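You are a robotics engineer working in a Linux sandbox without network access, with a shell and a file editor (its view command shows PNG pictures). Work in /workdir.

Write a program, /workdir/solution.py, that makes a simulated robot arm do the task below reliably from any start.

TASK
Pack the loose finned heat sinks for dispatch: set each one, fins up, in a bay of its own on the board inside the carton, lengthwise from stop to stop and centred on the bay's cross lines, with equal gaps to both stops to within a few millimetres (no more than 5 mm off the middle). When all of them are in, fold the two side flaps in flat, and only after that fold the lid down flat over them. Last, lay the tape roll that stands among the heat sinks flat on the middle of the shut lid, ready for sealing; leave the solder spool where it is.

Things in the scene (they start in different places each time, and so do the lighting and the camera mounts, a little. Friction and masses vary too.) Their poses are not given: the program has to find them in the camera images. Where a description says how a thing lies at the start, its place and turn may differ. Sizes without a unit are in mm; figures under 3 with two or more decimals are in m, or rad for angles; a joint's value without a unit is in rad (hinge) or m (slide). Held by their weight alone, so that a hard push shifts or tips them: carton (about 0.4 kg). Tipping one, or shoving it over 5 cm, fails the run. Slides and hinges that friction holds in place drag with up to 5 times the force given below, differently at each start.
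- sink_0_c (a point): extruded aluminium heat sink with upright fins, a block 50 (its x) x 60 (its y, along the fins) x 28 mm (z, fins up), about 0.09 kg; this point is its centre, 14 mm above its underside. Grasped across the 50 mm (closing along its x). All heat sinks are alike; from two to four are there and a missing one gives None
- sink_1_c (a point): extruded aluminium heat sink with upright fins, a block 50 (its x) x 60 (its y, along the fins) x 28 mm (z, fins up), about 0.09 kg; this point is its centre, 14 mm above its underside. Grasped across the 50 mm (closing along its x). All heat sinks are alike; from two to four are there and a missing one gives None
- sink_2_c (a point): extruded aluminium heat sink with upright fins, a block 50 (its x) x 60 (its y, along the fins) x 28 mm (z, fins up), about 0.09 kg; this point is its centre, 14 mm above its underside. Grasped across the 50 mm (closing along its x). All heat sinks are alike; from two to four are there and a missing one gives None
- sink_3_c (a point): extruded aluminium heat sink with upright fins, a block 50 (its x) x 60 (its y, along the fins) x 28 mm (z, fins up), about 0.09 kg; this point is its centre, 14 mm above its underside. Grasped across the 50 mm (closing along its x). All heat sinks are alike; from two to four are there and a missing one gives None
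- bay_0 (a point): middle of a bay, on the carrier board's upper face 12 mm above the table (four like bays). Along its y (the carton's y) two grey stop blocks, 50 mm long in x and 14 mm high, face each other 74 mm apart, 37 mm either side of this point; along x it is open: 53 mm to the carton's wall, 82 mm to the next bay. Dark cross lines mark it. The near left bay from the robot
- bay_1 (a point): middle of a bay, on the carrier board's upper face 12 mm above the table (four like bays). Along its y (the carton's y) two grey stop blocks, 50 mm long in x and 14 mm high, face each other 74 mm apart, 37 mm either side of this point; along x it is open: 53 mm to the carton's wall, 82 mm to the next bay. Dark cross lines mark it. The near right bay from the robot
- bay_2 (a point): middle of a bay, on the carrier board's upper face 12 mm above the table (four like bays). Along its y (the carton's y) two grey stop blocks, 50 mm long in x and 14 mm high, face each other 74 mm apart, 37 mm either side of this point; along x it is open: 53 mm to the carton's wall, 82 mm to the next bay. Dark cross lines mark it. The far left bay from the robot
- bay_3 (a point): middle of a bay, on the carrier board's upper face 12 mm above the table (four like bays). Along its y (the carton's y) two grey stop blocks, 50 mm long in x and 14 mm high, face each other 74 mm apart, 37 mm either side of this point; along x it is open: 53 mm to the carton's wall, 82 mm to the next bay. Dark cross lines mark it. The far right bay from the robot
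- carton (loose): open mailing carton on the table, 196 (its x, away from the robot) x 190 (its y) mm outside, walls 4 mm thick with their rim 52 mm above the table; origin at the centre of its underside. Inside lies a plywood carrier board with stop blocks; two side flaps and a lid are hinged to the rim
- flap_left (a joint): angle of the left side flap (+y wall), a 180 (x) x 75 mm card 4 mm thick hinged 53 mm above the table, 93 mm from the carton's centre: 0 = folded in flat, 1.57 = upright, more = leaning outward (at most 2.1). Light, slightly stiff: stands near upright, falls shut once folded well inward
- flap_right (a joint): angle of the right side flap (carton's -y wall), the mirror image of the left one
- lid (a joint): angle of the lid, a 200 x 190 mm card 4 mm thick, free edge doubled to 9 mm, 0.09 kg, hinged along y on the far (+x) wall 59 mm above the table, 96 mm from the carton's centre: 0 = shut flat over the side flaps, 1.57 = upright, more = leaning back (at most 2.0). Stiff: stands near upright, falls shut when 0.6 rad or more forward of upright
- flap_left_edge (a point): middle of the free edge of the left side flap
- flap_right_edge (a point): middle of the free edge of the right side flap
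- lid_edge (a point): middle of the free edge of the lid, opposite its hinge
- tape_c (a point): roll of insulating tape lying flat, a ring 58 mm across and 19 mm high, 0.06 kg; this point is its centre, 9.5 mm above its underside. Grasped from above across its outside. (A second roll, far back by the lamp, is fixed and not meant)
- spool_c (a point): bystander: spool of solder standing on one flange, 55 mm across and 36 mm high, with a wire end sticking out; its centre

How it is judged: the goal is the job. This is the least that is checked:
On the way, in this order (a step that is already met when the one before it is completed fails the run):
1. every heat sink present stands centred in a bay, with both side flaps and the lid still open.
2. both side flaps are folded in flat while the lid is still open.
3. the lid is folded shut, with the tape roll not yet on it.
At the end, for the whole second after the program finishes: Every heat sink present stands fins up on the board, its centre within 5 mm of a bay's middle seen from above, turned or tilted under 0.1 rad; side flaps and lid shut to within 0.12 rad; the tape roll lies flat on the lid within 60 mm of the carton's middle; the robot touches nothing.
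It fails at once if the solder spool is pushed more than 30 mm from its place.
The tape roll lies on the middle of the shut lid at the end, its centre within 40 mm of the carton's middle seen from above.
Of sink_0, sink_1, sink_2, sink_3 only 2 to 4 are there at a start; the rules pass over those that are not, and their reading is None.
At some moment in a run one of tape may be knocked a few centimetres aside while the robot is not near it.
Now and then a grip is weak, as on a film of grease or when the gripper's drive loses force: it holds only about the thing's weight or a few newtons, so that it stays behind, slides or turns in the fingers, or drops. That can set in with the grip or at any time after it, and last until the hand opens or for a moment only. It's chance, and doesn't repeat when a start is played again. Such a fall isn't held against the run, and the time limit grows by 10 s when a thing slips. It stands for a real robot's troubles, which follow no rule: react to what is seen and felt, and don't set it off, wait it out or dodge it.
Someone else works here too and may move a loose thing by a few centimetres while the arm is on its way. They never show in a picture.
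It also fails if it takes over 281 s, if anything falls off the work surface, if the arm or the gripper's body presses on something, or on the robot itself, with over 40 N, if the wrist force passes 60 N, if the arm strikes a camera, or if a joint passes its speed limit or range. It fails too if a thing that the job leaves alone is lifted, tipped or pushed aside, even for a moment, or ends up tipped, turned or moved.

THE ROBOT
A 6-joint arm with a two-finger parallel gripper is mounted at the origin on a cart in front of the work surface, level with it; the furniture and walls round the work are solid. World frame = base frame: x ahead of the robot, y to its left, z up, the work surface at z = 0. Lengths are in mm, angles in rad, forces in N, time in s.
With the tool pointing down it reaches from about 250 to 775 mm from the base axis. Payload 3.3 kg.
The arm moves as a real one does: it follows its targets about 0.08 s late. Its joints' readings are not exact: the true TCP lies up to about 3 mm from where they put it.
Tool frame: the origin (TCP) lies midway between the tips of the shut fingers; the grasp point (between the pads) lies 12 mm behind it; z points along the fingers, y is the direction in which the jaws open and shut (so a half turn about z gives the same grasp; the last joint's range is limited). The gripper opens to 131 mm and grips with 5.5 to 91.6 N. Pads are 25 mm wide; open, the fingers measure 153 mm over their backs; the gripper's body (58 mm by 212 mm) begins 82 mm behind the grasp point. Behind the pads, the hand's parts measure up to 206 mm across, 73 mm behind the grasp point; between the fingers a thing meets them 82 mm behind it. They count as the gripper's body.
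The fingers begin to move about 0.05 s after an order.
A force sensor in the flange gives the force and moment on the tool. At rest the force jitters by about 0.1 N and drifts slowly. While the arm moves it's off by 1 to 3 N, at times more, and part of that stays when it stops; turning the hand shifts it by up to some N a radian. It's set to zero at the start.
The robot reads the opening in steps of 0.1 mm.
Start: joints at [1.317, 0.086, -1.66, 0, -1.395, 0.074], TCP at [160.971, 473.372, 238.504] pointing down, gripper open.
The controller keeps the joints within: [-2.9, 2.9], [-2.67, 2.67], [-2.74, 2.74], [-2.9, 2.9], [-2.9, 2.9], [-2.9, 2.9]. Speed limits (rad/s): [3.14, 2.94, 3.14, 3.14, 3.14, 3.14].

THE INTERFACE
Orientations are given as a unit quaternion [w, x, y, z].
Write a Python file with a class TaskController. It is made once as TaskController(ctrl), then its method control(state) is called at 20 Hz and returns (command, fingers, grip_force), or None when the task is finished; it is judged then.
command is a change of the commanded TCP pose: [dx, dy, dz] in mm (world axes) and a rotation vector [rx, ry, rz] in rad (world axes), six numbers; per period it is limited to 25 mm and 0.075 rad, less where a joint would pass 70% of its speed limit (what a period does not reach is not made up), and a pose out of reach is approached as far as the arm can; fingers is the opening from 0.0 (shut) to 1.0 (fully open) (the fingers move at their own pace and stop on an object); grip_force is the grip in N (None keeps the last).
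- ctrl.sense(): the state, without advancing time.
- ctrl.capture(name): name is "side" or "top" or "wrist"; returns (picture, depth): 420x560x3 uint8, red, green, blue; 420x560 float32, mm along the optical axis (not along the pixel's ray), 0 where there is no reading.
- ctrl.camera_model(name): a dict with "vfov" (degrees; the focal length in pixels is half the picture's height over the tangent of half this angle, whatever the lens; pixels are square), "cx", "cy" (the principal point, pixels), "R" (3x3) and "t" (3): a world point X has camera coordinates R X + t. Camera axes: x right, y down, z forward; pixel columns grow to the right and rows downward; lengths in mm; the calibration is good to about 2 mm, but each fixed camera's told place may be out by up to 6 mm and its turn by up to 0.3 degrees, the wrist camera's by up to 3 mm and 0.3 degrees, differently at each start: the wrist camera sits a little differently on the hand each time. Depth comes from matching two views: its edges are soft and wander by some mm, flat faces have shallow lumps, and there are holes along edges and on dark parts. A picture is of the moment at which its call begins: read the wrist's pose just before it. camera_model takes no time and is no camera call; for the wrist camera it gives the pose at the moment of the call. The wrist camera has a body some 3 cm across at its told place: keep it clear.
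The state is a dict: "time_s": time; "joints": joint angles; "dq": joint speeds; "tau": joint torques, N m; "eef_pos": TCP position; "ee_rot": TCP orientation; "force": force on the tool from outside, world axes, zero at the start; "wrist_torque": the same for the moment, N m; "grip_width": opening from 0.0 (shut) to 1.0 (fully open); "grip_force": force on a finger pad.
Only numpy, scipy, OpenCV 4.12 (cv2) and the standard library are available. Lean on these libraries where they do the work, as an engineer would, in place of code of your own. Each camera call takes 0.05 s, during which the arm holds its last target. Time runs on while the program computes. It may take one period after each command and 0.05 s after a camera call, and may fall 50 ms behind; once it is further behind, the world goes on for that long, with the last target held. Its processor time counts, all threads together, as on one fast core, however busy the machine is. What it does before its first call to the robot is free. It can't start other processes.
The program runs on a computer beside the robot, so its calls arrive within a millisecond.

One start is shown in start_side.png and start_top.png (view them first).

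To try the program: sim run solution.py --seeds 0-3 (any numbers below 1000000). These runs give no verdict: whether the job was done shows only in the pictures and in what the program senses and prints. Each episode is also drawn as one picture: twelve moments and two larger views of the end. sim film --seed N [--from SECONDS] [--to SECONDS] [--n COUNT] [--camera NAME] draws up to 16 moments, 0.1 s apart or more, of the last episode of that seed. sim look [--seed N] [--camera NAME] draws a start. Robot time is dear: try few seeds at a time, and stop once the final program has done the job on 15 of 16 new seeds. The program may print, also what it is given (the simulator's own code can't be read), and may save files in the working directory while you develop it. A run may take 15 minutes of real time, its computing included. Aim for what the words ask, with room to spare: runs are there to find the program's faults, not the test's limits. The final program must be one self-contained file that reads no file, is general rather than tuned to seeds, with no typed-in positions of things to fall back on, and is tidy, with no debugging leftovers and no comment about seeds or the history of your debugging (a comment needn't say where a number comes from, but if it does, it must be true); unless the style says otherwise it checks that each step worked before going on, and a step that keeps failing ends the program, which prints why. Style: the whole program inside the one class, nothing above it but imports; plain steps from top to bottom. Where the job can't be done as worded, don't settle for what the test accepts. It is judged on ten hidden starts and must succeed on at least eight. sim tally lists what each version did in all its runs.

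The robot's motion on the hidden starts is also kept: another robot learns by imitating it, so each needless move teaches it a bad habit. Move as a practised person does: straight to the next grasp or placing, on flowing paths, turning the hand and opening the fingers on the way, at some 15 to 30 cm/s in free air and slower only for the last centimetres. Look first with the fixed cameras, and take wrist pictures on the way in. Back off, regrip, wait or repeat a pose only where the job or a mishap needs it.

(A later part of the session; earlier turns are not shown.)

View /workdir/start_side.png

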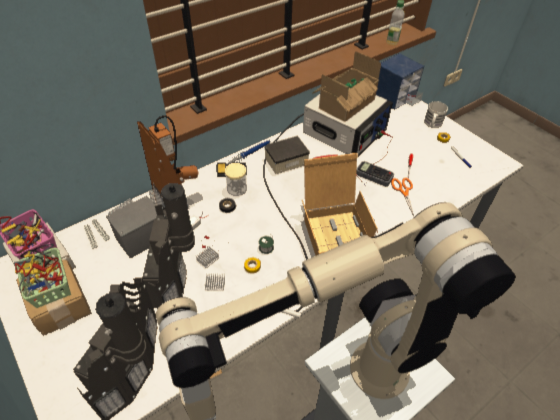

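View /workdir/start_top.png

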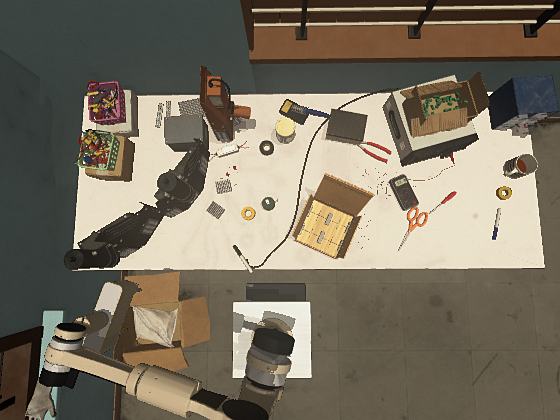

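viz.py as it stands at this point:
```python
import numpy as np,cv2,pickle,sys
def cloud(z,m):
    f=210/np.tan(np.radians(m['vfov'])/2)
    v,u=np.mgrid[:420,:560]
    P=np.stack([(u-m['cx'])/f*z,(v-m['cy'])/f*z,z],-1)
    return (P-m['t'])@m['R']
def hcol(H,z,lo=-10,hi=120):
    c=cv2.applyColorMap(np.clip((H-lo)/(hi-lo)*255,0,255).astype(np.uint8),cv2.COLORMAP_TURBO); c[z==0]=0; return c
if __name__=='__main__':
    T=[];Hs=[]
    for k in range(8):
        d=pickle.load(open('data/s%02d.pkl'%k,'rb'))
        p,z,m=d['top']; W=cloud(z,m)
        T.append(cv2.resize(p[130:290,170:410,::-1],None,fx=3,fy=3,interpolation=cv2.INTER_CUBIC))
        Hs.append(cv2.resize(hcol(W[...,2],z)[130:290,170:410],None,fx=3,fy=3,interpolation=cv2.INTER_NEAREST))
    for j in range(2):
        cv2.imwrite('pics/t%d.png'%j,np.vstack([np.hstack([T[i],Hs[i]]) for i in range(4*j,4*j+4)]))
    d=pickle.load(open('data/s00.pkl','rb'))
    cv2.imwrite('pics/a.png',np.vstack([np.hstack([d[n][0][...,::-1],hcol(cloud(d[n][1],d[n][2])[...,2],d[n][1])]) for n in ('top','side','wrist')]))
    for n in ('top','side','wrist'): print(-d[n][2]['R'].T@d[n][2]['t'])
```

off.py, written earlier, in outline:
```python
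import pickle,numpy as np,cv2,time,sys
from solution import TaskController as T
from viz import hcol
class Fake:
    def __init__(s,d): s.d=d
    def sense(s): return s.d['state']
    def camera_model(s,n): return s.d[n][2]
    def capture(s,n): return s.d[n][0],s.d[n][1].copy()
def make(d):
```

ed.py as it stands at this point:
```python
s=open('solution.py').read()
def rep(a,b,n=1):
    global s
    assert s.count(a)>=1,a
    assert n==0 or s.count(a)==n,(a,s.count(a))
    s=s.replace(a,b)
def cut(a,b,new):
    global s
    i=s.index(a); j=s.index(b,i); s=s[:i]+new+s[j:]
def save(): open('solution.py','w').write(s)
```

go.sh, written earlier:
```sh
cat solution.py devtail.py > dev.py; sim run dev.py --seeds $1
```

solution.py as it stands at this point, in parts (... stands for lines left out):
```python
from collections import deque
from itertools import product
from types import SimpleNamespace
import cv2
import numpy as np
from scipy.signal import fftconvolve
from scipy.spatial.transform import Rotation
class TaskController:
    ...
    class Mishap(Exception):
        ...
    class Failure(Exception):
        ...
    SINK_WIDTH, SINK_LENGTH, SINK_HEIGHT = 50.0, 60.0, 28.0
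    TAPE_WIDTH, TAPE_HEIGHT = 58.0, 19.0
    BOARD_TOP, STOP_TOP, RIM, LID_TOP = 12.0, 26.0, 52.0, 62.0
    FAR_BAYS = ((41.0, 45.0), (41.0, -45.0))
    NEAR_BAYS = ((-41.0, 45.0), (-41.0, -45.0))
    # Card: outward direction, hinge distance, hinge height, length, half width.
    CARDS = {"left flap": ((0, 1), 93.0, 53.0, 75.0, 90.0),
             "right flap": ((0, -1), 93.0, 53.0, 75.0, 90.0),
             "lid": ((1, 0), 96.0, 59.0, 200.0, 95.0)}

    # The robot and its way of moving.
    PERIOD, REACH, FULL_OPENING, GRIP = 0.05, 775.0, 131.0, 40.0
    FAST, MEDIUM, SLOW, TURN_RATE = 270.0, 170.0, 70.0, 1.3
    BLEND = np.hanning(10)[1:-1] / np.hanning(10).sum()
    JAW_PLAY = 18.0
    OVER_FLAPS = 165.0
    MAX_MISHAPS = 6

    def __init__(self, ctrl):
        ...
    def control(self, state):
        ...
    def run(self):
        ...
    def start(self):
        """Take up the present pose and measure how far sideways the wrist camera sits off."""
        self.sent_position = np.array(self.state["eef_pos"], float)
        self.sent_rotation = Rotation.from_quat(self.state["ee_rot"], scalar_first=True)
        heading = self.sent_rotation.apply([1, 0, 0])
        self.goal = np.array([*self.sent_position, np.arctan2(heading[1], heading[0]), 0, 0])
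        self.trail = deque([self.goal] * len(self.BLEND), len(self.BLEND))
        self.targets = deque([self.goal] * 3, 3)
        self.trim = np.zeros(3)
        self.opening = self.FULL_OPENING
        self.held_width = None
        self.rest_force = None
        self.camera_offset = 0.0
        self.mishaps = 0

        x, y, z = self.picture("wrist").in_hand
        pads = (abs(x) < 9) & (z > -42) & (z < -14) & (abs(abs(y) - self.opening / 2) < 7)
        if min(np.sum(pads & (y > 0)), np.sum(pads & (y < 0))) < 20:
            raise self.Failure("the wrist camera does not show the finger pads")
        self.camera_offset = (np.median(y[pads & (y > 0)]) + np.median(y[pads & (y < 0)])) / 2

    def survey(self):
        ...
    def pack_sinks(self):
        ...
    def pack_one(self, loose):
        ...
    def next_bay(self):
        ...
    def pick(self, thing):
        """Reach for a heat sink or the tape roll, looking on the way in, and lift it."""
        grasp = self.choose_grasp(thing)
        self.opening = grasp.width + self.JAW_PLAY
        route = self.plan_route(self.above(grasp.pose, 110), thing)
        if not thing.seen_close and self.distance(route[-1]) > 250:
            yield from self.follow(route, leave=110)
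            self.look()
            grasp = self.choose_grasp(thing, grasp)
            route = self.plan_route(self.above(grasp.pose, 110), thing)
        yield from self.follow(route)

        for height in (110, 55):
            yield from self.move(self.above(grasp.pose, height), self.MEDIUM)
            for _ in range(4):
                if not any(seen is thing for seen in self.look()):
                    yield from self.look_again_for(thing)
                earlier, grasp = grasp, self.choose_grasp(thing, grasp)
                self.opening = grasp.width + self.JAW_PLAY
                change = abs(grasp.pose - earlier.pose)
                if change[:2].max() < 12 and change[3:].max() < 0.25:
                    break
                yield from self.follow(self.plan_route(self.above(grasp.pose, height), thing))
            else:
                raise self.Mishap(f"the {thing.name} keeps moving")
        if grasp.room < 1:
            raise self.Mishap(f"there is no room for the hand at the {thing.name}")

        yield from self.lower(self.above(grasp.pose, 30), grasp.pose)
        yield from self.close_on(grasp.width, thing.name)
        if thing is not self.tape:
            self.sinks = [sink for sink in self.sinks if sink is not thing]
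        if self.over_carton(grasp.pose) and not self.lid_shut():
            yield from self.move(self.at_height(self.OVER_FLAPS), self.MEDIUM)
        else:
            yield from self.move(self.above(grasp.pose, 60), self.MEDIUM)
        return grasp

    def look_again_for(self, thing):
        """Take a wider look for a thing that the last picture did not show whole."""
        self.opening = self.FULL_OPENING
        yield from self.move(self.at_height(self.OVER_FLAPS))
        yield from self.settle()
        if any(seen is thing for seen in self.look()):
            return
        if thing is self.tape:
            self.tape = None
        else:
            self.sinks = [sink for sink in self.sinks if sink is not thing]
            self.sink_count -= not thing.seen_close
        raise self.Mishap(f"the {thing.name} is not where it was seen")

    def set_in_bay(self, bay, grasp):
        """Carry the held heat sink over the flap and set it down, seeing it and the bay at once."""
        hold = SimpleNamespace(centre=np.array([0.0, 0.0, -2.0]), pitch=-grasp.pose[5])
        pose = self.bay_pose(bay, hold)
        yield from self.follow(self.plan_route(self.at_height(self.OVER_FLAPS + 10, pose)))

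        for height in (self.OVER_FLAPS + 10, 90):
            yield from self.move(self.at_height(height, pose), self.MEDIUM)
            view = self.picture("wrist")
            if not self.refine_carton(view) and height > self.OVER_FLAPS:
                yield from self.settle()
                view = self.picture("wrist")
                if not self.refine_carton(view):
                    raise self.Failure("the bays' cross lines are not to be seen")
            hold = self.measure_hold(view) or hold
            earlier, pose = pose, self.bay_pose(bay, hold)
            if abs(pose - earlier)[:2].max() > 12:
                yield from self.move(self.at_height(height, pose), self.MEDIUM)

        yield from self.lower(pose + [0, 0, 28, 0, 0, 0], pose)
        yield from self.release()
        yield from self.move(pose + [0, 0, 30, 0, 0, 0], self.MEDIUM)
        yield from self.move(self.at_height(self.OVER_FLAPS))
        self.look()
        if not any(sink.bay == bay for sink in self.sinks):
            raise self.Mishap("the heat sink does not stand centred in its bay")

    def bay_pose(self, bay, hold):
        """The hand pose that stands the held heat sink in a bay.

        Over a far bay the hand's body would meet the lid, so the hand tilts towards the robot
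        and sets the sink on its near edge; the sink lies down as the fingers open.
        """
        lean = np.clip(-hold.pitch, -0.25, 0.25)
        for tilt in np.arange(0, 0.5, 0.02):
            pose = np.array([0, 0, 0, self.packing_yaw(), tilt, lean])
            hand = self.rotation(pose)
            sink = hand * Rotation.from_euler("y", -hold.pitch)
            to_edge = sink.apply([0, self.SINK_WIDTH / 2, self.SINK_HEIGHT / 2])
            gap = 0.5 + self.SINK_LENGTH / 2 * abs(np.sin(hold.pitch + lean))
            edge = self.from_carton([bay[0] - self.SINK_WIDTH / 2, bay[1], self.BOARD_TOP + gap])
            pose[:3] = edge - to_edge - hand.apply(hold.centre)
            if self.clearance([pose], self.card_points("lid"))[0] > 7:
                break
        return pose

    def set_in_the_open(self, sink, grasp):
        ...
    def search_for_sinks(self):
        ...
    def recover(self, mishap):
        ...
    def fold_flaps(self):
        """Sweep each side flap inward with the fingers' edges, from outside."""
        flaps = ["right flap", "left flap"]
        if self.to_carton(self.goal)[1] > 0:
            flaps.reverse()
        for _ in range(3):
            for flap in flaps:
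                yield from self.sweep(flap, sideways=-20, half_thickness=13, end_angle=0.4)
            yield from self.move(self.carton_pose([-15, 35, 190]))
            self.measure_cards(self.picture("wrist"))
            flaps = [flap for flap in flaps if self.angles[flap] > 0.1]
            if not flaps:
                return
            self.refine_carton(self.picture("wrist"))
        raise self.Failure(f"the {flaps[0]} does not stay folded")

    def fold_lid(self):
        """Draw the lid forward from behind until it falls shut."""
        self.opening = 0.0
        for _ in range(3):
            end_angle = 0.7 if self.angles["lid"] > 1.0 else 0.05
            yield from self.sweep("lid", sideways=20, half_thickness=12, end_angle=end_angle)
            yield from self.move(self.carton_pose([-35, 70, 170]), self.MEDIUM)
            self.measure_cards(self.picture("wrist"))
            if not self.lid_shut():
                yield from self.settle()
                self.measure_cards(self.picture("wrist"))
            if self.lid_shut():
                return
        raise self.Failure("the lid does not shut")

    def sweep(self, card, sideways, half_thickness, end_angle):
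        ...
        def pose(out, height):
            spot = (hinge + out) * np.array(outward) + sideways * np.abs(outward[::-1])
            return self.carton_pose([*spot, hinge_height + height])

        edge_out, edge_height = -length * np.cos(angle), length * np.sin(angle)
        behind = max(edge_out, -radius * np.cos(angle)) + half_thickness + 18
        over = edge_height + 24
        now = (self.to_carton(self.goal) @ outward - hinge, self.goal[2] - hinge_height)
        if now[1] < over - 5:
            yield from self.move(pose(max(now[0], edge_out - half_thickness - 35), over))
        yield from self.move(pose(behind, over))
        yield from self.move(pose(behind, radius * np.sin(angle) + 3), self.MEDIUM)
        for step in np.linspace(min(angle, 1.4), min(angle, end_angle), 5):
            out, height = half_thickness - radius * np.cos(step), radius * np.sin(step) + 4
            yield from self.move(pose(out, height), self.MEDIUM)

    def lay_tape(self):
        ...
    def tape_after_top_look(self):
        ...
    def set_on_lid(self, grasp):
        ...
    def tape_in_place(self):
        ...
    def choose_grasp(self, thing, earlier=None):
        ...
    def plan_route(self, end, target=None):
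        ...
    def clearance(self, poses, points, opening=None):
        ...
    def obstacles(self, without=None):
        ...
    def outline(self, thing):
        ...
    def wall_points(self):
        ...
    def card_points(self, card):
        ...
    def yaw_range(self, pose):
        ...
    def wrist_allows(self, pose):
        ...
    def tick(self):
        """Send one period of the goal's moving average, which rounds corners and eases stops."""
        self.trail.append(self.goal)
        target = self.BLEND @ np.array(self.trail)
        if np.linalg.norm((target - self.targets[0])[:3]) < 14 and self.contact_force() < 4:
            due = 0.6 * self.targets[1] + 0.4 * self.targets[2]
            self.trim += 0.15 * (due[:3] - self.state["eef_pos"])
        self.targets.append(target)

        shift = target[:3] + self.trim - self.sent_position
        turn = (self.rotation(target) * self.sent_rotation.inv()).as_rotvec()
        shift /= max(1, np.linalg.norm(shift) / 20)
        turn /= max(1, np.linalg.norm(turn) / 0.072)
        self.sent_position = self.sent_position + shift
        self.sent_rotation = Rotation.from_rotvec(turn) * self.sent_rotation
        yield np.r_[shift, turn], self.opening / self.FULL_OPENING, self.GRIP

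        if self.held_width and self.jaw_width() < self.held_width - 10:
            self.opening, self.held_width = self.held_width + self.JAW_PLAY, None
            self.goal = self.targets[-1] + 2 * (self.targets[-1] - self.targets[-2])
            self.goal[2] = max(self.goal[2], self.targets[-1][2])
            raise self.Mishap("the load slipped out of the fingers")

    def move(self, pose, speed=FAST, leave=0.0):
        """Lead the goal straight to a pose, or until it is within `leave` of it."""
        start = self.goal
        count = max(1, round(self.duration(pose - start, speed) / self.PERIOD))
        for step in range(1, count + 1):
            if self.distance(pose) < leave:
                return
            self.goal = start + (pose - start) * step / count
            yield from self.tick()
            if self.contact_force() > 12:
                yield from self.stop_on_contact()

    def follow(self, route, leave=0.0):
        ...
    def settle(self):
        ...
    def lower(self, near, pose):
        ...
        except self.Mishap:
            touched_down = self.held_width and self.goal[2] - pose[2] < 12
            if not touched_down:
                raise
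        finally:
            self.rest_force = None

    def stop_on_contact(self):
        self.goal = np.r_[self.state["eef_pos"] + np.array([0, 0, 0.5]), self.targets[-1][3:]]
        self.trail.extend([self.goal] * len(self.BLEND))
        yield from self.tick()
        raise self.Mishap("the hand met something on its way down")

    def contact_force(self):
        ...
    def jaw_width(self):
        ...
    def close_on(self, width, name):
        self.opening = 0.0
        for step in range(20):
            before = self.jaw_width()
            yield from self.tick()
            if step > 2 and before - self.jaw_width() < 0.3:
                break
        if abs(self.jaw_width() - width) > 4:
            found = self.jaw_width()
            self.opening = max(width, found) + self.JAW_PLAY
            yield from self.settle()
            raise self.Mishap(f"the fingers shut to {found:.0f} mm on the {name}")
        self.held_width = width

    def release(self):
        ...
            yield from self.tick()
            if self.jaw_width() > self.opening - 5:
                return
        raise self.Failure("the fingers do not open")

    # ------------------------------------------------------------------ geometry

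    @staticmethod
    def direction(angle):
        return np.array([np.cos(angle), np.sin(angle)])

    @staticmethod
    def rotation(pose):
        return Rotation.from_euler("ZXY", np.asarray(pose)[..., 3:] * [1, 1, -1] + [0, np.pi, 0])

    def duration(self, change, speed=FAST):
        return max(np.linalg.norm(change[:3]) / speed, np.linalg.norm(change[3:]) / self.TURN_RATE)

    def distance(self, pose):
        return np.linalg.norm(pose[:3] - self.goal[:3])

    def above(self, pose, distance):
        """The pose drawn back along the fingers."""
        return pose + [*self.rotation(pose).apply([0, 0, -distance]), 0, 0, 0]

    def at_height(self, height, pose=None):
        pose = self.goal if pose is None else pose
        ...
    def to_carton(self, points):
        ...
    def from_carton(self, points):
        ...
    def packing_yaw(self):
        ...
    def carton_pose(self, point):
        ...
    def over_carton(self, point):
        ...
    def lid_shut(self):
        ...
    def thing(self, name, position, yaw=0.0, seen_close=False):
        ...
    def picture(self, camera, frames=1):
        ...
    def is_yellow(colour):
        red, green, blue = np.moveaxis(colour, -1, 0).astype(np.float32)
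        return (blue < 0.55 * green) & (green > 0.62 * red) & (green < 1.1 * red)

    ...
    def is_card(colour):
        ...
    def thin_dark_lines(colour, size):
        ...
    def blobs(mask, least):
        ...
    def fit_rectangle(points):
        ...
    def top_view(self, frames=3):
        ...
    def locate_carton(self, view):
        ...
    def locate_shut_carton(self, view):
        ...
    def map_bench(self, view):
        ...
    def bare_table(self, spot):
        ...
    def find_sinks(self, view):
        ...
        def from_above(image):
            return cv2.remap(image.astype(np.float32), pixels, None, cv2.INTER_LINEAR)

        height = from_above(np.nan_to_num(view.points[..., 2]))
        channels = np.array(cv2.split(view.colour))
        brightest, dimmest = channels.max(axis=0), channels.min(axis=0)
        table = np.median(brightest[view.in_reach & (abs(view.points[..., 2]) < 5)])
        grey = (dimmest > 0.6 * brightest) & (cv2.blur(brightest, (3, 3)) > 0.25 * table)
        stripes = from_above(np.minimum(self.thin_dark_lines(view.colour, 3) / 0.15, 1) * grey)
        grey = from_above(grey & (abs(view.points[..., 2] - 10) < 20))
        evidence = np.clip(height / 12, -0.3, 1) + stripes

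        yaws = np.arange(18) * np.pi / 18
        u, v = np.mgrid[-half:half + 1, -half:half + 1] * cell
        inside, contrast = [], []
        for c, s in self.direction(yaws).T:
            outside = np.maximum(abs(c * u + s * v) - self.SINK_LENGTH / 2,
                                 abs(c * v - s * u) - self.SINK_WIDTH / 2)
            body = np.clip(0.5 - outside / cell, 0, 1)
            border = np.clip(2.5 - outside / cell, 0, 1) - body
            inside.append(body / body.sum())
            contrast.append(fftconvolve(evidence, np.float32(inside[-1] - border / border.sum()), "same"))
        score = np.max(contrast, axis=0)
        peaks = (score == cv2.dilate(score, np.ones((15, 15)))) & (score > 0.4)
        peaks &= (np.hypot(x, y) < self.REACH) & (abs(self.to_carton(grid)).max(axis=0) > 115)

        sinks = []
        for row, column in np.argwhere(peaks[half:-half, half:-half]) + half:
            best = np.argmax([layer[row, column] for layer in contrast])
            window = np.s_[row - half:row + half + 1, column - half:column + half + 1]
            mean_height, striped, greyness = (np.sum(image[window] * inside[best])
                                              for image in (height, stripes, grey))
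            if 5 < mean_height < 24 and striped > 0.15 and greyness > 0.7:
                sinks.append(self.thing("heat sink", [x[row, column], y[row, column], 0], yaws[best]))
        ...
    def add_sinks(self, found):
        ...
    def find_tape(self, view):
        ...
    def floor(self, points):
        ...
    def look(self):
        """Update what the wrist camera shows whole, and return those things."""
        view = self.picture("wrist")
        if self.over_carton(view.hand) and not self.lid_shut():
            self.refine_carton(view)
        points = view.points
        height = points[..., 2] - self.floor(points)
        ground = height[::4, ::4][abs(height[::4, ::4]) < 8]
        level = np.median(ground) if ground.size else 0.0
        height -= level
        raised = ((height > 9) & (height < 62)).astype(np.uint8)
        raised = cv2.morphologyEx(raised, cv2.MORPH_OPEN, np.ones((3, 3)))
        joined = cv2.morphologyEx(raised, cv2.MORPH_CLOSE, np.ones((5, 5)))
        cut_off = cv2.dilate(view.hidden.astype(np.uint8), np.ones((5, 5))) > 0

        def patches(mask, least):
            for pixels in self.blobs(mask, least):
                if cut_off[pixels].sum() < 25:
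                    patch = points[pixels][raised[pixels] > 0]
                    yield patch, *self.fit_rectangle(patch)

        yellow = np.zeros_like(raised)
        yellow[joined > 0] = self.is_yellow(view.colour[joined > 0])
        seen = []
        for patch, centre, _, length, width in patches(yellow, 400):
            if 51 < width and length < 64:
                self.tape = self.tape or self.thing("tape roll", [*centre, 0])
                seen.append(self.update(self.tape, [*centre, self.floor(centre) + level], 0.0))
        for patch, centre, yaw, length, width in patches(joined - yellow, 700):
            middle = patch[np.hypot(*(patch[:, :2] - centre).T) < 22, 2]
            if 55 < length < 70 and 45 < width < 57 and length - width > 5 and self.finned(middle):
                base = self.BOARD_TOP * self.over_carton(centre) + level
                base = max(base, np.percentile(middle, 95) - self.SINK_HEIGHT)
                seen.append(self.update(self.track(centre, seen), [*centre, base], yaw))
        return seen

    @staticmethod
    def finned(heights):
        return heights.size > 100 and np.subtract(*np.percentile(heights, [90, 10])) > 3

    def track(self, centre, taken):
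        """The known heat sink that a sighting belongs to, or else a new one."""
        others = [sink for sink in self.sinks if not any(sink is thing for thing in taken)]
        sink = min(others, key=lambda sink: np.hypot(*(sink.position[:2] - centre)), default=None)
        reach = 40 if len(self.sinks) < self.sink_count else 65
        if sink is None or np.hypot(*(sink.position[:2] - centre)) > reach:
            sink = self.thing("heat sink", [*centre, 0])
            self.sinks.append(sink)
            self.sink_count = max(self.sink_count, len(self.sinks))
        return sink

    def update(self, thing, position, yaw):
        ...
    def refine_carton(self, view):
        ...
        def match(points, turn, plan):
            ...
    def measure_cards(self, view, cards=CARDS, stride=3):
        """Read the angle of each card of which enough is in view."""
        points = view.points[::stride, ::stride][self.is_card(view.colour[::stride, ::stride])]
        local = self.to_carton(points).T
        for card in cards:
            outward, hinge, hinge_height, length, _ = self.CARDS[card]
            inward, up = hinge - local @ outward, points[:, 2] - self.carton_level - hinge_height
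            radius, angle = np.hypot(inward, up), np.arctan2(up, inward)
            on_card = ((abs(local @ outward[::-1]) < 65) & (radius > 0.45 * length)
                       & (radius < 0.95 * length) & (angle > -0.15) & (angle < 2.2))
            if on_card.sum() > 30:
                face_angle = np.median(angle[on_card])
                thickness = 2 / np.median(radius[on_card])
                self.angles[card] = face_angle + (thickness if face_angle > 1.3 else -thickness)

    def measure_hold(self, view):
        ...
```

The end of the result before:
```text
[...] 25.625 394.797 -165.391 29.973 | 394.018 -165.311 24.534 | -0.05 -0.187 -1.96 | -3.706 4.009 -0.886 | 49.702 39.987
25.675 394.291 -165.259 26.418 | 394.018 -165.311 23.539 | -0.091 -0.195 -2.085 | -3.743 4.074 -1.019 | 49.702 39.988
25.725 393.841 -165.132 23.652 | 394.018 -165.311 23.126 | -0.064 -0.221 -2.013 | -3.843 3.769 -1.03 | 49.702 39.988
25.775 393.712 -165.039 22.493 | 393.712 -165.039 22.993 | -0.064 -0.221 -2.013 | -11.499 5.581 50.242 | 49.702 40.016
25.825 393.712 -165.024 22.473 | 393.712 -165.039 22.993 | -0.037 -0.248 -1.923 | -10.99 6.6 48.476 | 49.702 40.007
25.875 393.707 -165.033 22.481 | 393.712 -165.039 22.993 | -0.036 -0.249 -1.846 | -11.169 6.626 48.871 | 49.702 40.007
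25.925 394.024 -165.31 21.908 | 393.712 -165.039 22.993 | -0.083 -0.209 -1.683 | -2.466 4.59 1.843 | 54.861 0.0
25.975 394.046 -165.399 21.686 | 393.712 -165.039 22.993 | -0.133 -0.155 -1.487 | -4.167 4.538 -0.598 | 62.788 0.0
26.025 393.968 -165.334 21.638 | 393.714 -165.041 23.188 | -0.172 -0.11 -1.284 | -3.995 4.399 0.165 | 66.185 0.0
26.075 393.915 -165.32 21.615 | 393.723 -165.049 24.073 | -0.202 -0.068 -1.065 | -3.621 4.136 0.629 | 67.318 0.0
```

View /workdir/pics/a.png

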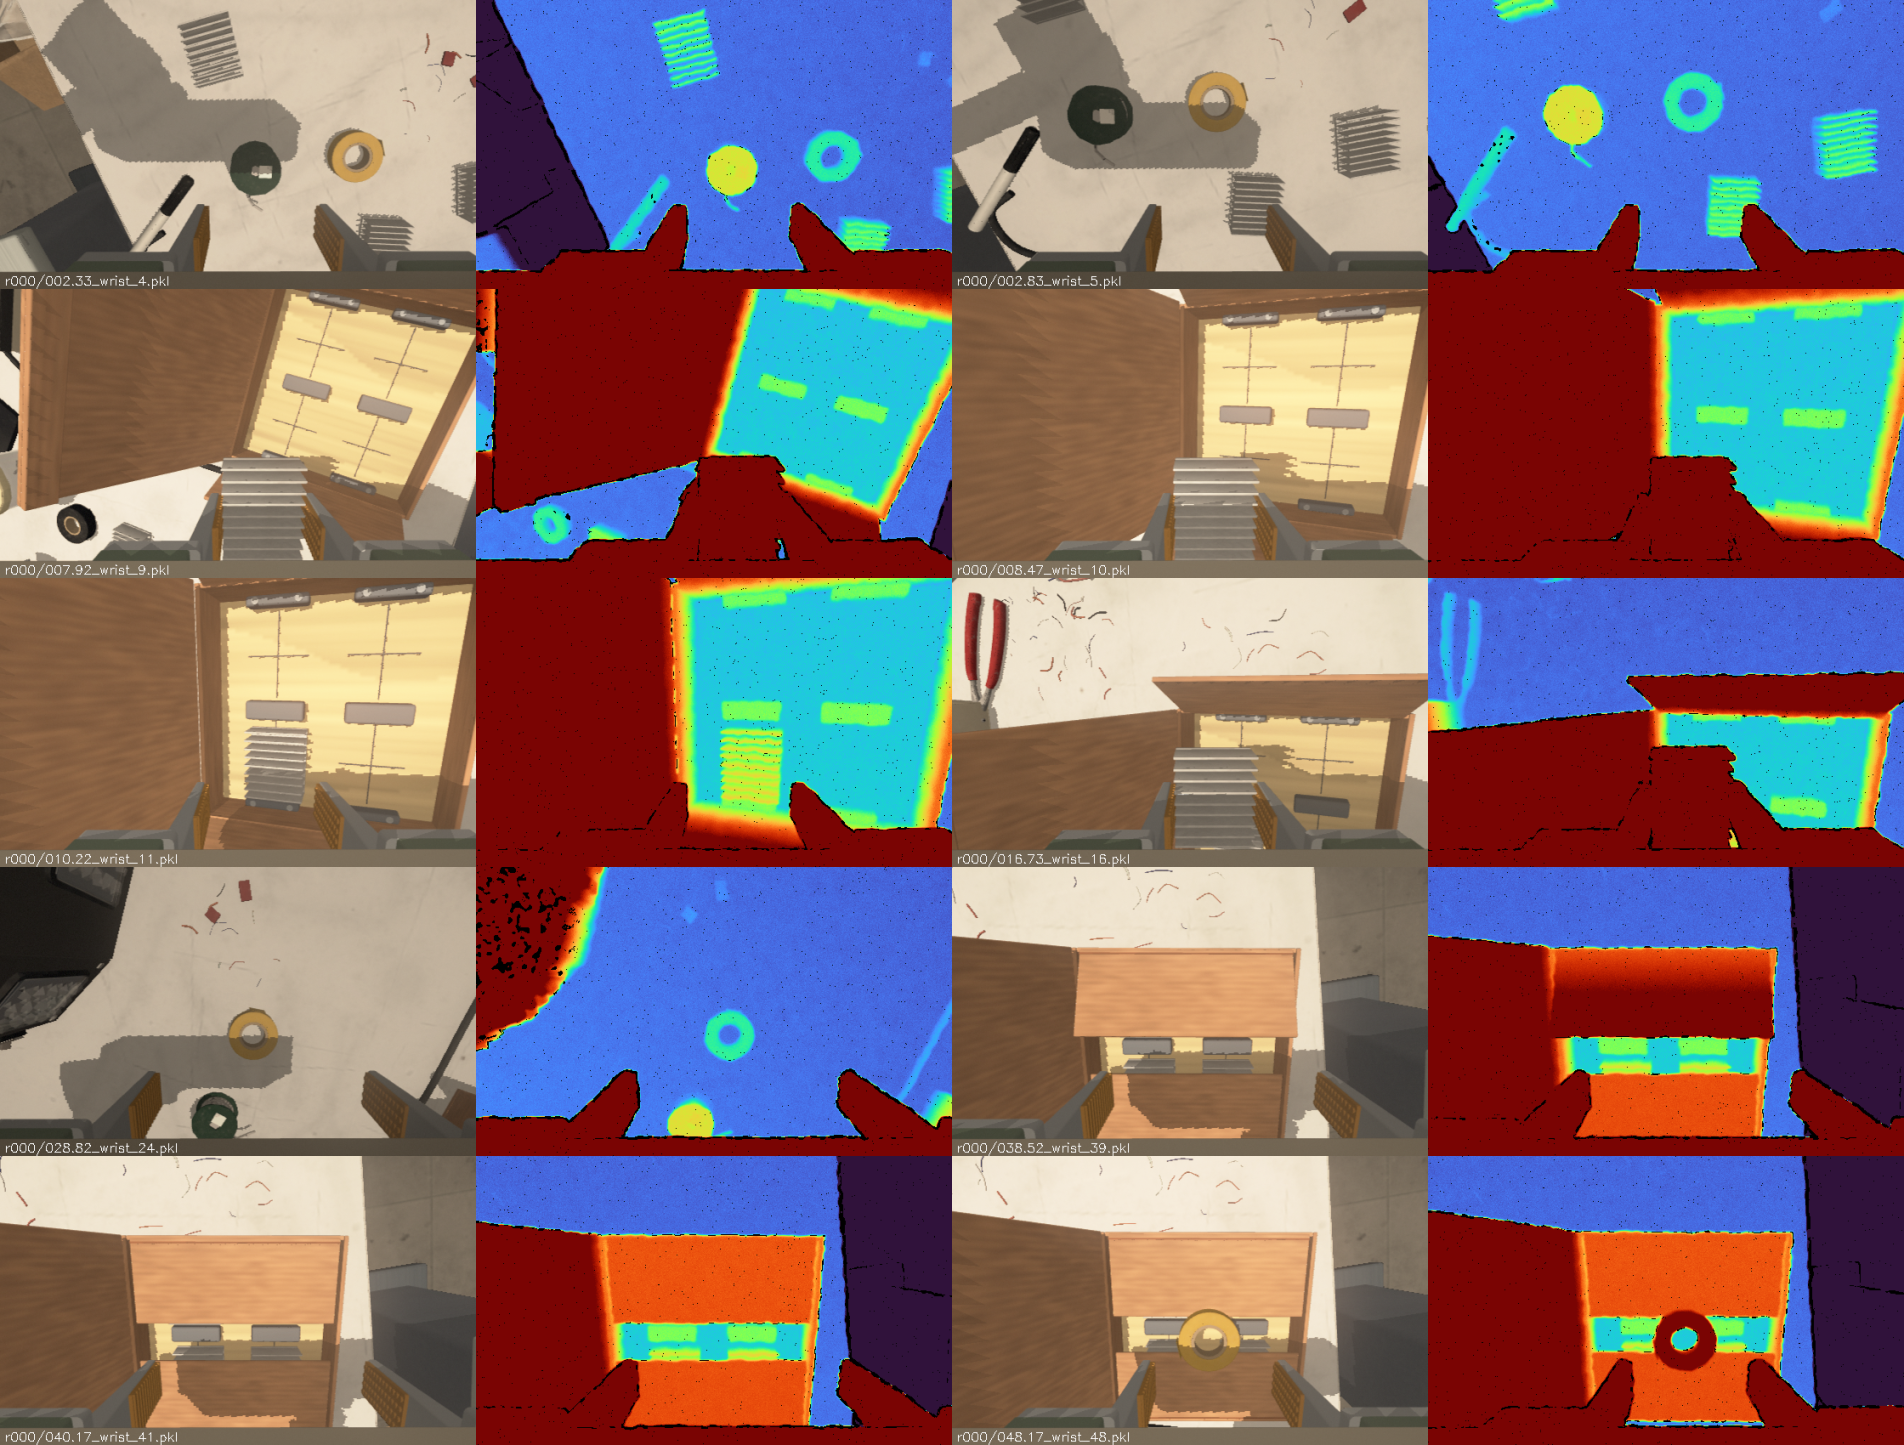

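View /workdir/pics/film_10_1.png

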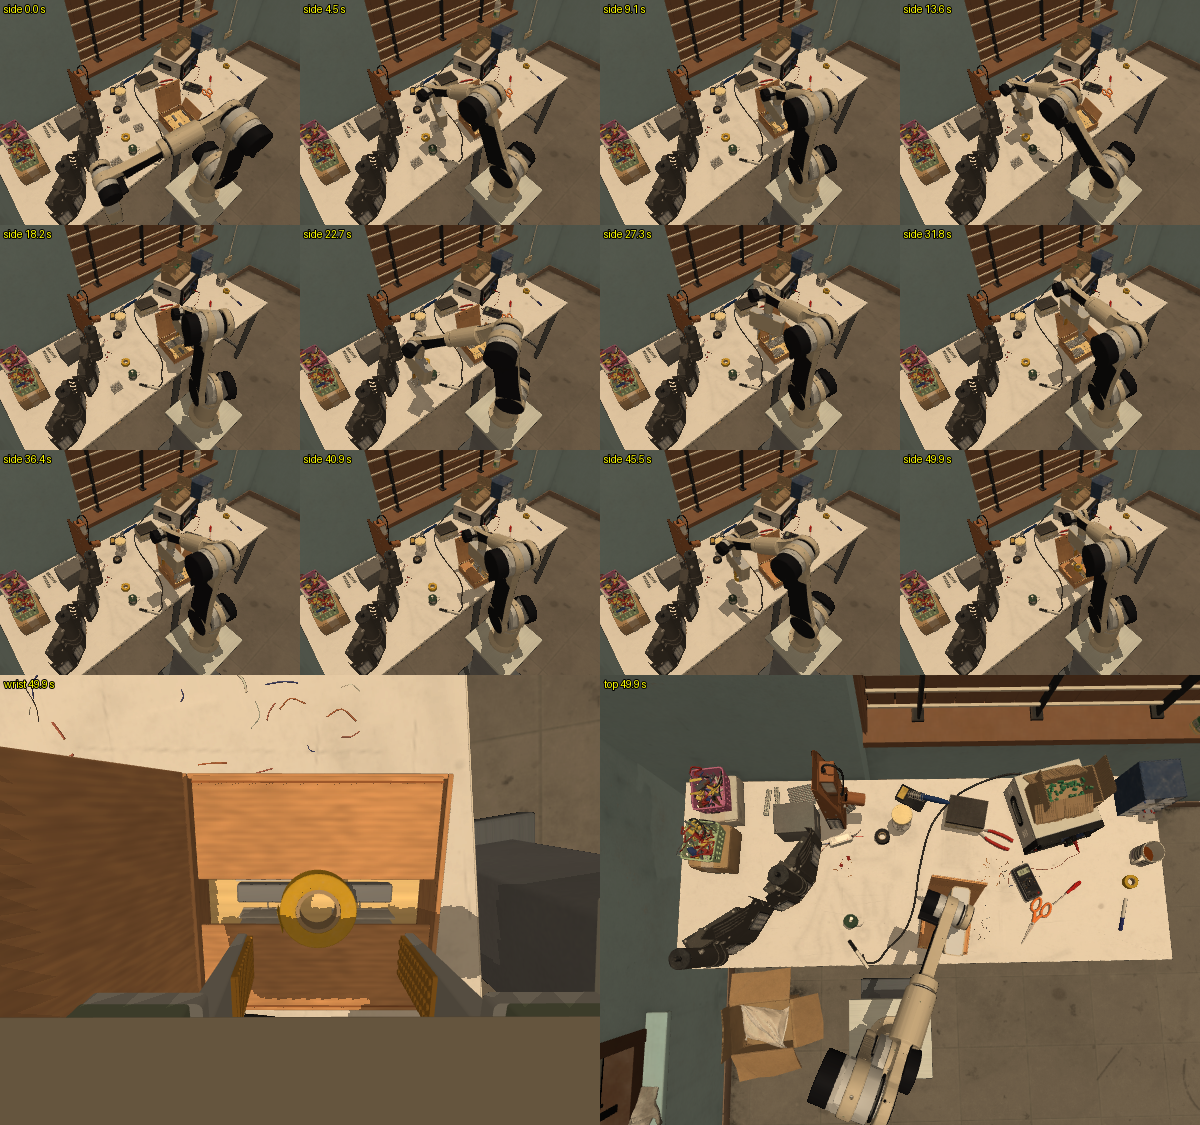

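```bash
cd /workdir; cat > acc.py <<'E'
import sys,glob
from viz import *
def load(r,t):
    fs=sorted(glob.glob('runs/%s/*wrist*.pkl'%r)); f=min(fs,key=lambda f:abs(float(f.split('/')[-1].split('_')[0])-float(t)))
    return pickle.load(open(f,'rb'))
from scipy.spatial.transform import Rotation as Ro
import off
def draw(d):
    c=off.T(off.Fake(d)); c.__dict__.update(d['model']); c.state=d['state']; c.sinks=[]
    v=c.picture('wrist'); ok=c.refine_carton(v); print(ok,c.carton_level)
    a=np.arange(-100,100,.25)+.125; X,Y=np.meshgrid(a,-a); out=[]
    hand=Ro.from_quat(d['state']['ee_rot'],scalar_first=True).as_matrix()
    for z in (12,40):
        P=c.from_carton(np.stack([X,Y,X*0+z],-1).reshape(-1,3))+c.camera_offset*hand[:,1]
        P=(P-v.origin)@v.frame.T; uv=(P[:,:2]/P[:,2:]*v.focal+v.centre).astype('f4').reshape(800,800,2)
        im=cv2.remap(v.colour[...,::-1],uv,None,2)
        for bx in(41,-41):
            for by in (45,-45):
                if z==40: cv2.rectangle(im,(400+4*(bx-25),400-4*(by+30)),(400+4*(bx+25),400-4*(by-30)),(0,0,255))
                else: cv2.drawMarker(im,(400+4*bx,400-4*by),(0,0,255),0,30)
        out.append(im)
    return np.hstack(out)
if __name__=='__main__':
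    cv2.imwrite('pics/a.png',np.vstack([draw(load(*a.split(':'))) for a in sys.argv[1:]]))
E
python3 acc.py r000:31.98 r000:26.62
```

View /workdir/pics/a.png

```text
True -0.039848328
True 1.1099195
```

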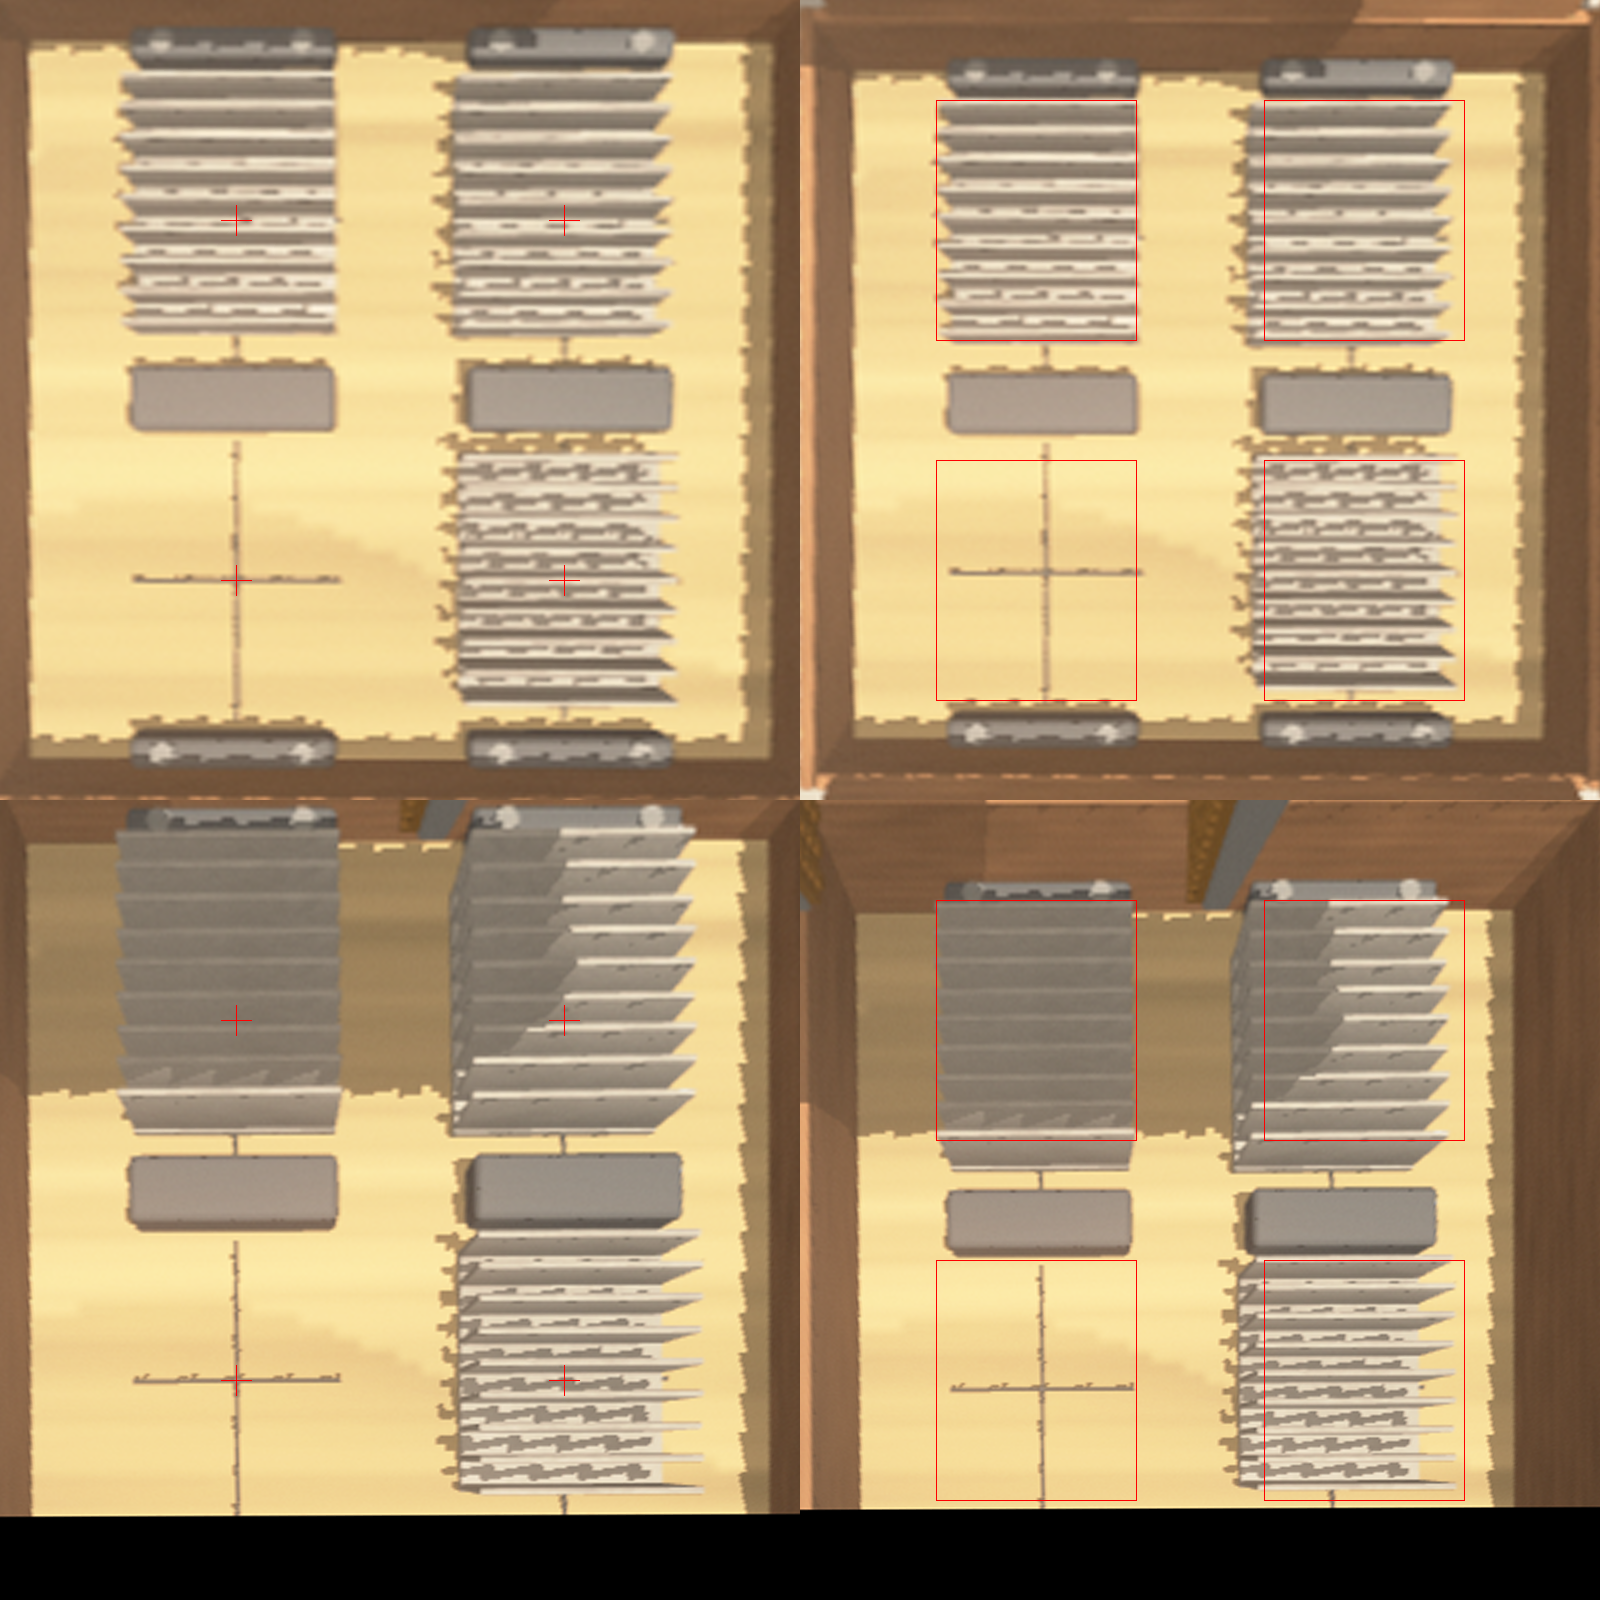

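```bash
cd /workdir; cat > p3.py <<'E'
from ed import *
rep("0.05, 775.0, 131.0, 40.0","0.05, 775.0, 131.0, 18.0")
cut("        grasp = self.choose_grasp(thing)\n        self.opening","        yield from self.close_on",'''        grasp = self.choose_grasp(thing)
        self.opening = grasp.width + self.JAW_PLAY
        route = self.plan_route(self.above(grasp.pose, 115), thing)
        yield from self.follow(route, until=lambda: not thing.seen_close and self.in_view(thing))
        if self.distance(route[-1]) > 1:
            self.look()
            grasp = self.choose_grasp(thing, grasp)
            yield from self.follow(self.plan_route(self.above(grasp.pose, 115), thing))

        yield from self.move(self.above(grasp.pose, 70), self.MEDIUM)
        self.look()
        for _ in range(4):
            earlier, grasp = grasp, self.choose_grasp(thing, grasp)
            self.opening = grasp.width + self.JAW_PLAY
            if not self.near(grasp.pose, earlier.pose, 15):
                yield from self.follow(self.plan_route(self.above(grasp.pose, 55), thing))
            yield from self.move(self.above(grasp.pose, 32), self.MEDIUM)
            yield from self.wait(2)
            if not any(seen is thing for seen in self.look()):
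                yield from self.look_again_for(thing)
            latest = self.choose_grasp(thing, grasp)
            if self.near(self.above(latest.pose, 32), self.goal, 6):
                break
        else:
            raise self.Mishap(f"the {thing.name} keeps moving")
        grasp = latest
        if grasp.room < 1:
            raise self.Mishap(f"there is no room for the hand at the {thing.name}")

        yield from self.lower(self.above(grasp.pose, 24), grasp.pose, self.SLOW)
''')
rep('''        self.opening = self.FULL_OPENING
        yield from self.move(self.at_height(self.OVER_FLAPS))
        yield from self.settle()
''','''        yield from self.move(self.at_height(self.OVER_FLAPS if self.over_carton(self.goal) else 120))
        self.opening = self.FULL_OPENING
        yield from self.settle()
''')
cut("    def move(self","    def stop_on_contact",'''    def move(self, pose, speed=FAST, until=lambda: False):
        """Lead the goal straight to a pose, unless `until` comes true first."""
        start = self.goal
        count = max(1, round(self.duration(pose - start, speed) / self.PERIOD))
        for step in range(1, count + 1):
            if until():
                return
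            self.goal = start + (pose - start) * step / count
            yield from self.wait(1)

    def follow(self, route, until=lambda: False):
        for pose in route:
            yield from self.move(pose, until=until)

    def wait(self, periods):
        """Keep the goal where it is while the hand catches up."""
        for _ in range(periods):
            yield from self.tick()
            if self.contact_force() > 8:
                yield from self.stop_on_contact()

    def settle(self):
        yield from self.wait(len(self.BLEND))

    def lower(self, near, pose, speed=MEDIUM):
        """Come down to a pose, slowly and feeling for contact over the last stretch."""
        yield from self.move(near, speed)
        self.rest_force = self.state["force"][2]
        try:
            yield from self.move(pose, self.SLOW)
            yield from self.settle()
        except self.Mishap:
            touched_down = self.held_width and self.goal[2] - pose[2] < 12
            if not touched_down:
                raise
        finally:
            self.rest_force = None

''')
rep("np.array([0, 0, 0.5])","np.array([0, 0, 1.0])")
cut("        if np.linalg.norm((target - self.targets[0])","        self.targets.append",'''        # While the hand is slow, trim out what friction in the joints leaves of the way.
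        travel = abs(target - self.targets[0])[:3]
        if travel.max() < 16 and self.contact_force() < 4:
            self.trim += 0.2 * (travel < 2) * (self.targets[0][:3] - self.state["eef_pos"])
''')
rep('''    def above(self, pose''','''    @staticmethod
    def near(pose, other, distance):
        return np.linalg.norm((pose - other)[:3]) < distance and abs(pose - other)[3:].max() < 0.15

    def above(self, pose''')
rep("gap = 0.5 + self","gap = 1.2 + self")
rep("abs(self.jaw_width() - width) > 4","abs(self.jaw_width() - width) > 5")
rep("if abs(pose - earlier)[:2].max() > 12:","if not self.near(pose, earlier, 15):")
# flaps and lid
rep("half_thickness=13, end_angle=0.4)","half_thickness=13, end_angle=0.02)")
rep("end_angle = 0.7 if self.angles[\"lid\"] > 1.0 else 0.05","end_angle = 0.7 if self.angles[\"lid\"] > 1.0 else 0.03")
rep('''            yield from self.move(pose(out, height), self.MEDIUM)
''','''            yield from self.move(pose(out, height), self.MEDIUM)
        yield from self.move(pose(out - 12, height), self.SLOW)
''')
rep('''            on_card = ((abs(local @ outward[::-1]) < 65) & (radius > 0.45 * length)
                       & (radius < 0.95 * length) & (angle > -0.15) & (angle < 2.2))
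''','''            # The lid is read along its middle, over the gap between the folded flaps.
            on_card = ((abs(local @ outward[::-1]) < (10 if card == "lid" else 65)) & (radius > 0.4 * length)
                       & (radius < 0.9 * length) & (angle > -0.12) & (angle < 2.2))
''')
rep("(blue < 0.55 * green)","(blue < 0.65 * green)")
cut("        cut_off = cv2.dilate","    def track(",'''        cut_off = cv2.dilate(view.hidden.astype(np.uint8), np.ones((5, 5))) > 0

        seen = []
        for pixels in self.blobs(joined, 500):
            if cut_off[pixels].sum() > 25:
                continue
            patch = points[pixels][raised[pixels] > 0]
            centre, yaw, length, width = self.fit_rectangle(patch)
            middle = patch[np.hypot(*(patch[:, :2] - centre).T) < 22, 2]
            if self.is_yellow(view.colour[pixels]).mean() > 0.4:
                if 51 < width and length < 66:
                    self.tape = self.tape or self.thing("tape roll", [*centre, 0])
                    seen.append(self.update(self.tape, [*centre, self.floor(centre) + level], 0.0))
            elif 55 < length < 70 and 45 < width < 57 and length - width > 5 and self.finned(middle, patch):
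                if self.over_carton(centre) and not self.over_carton(view.hand):
                    continue
                base = self.BOARD_TOP * self.over_carton(centre) + level
                base = max(base, np.percentile(middle, 95) - self.SINK_HEIGHT)
                seen.append(self.update(self.track(centre, seen), [*centre, base], yaw))
        return seen

    @staticmethod
    def finned(middle, patch):
        """Whether a patch is filled and ribbed in its middle."""
        return len(middle) > 0.35 * len(patch) and np.subtract(*np.percentile(middle, [90, 10])) > 3

    def in_view(self, thing):
        """Whether a wrist picture taken now would show a thing, ahead of the fingertips."""
        model = self.ctrl.camera_model("wrist")
        right, down, ahead = model["R"] @ thing.position + model["t"]
        return (abs(right) + 60 < 0.75 * ahead and -0.57 * ahead + 55 < down < 0.09 * ahead - 45
                and ahead < 430)

''')
rep('''            mean_height, striped, greyness = (np.sum(image[window] * inside[best])
                                              for image in (height, stripes, grey))
            if 5 < mean_height < 24 and striped > 0.15 and greyness > 0.7:
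''','''            mean_height, filled, striped, greyness = (np.sum(image[window] * inside[best])
                                                      for image in (height, height > 4, stripes, grey))
            if 5 < mean_height < 24 and filled > 0.7 and striped > 0.15 and greyness > 0.7:
''')
save()
E
python3 p3.py; sh go.sh 2-4
```

```text
seed 2: stopped at 28.19 s: the arm or the gripper's body pressed on something with over 40 N (arm wrist1 on lamp_b_c5) (28.19 s, 0.09 s of it while the program computed)
  peaks (forces smoothed over 0.04 s; joint_speed as a share of its limit): {'wrist_N': 10.23, 'joint_speed': 0.49}; upsets: ['sink_0 was moved 19 mm at 4.2 s']
  printed:
    runs/r001
seed 3: ran (45.63 s, 0.08 s of it while the program computed)
  peaks (forces smoothed over 0.04 s; joint_speed as a share of its limit): {'wrist_N': 2.85, 'joint_speed': 0.43}; upsets: ['sink_0 was moved 25 mm at 1.6 s', 'tape knocked at 39.0 s']
  printed:
    runs/r003
    9.1 s: the heat sink does not stand centred in its bay
    14.9 s: the heat sink does not stand centred in its bay
    20.7 s: the heat sink does not stand centred in its bay
    26.5 s: the heat sink does not stand centred in its bay
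    32.3 s: the heat sink does not stand centred in its bay
    38.1 s: the heat sink does not stand centred in its bay
    43.9 s: the heat sink does not stand centred in its bay
    Stopped: too many mishaps, the last one: the heat sink does not stand centred in its bay
    n 4 err [None, None, None, None] tape [-61.43 392.83] [1.76 1.94 1.81]
seed 4: ran (32.46 s, 0.06 s of it while the program computed)
  peaks (forces smoothed over 0.04 s; joint_speed as a share of its limit): {'wrist_N': 3.67, 'joint_speed': 0.35}
  printed:
    runs/r002
    Done: heat sinks packed, carton shut, tape roll on the lid.
    n 2 err [array([-0.6 ,  1.47, -0.02]), array([-0.58,  0.04, -0.01])] tape [-1.68  0.95] [0.15 0.14 0.01]
seed 2 drawn, picture: /workdir/pics/film_13_2.png
seed 3 drawn, picture: /workdir/pics/film_13_3.png
seed 4 drawn, picture: /workdir/pics/film_13_4.png
3 run
```

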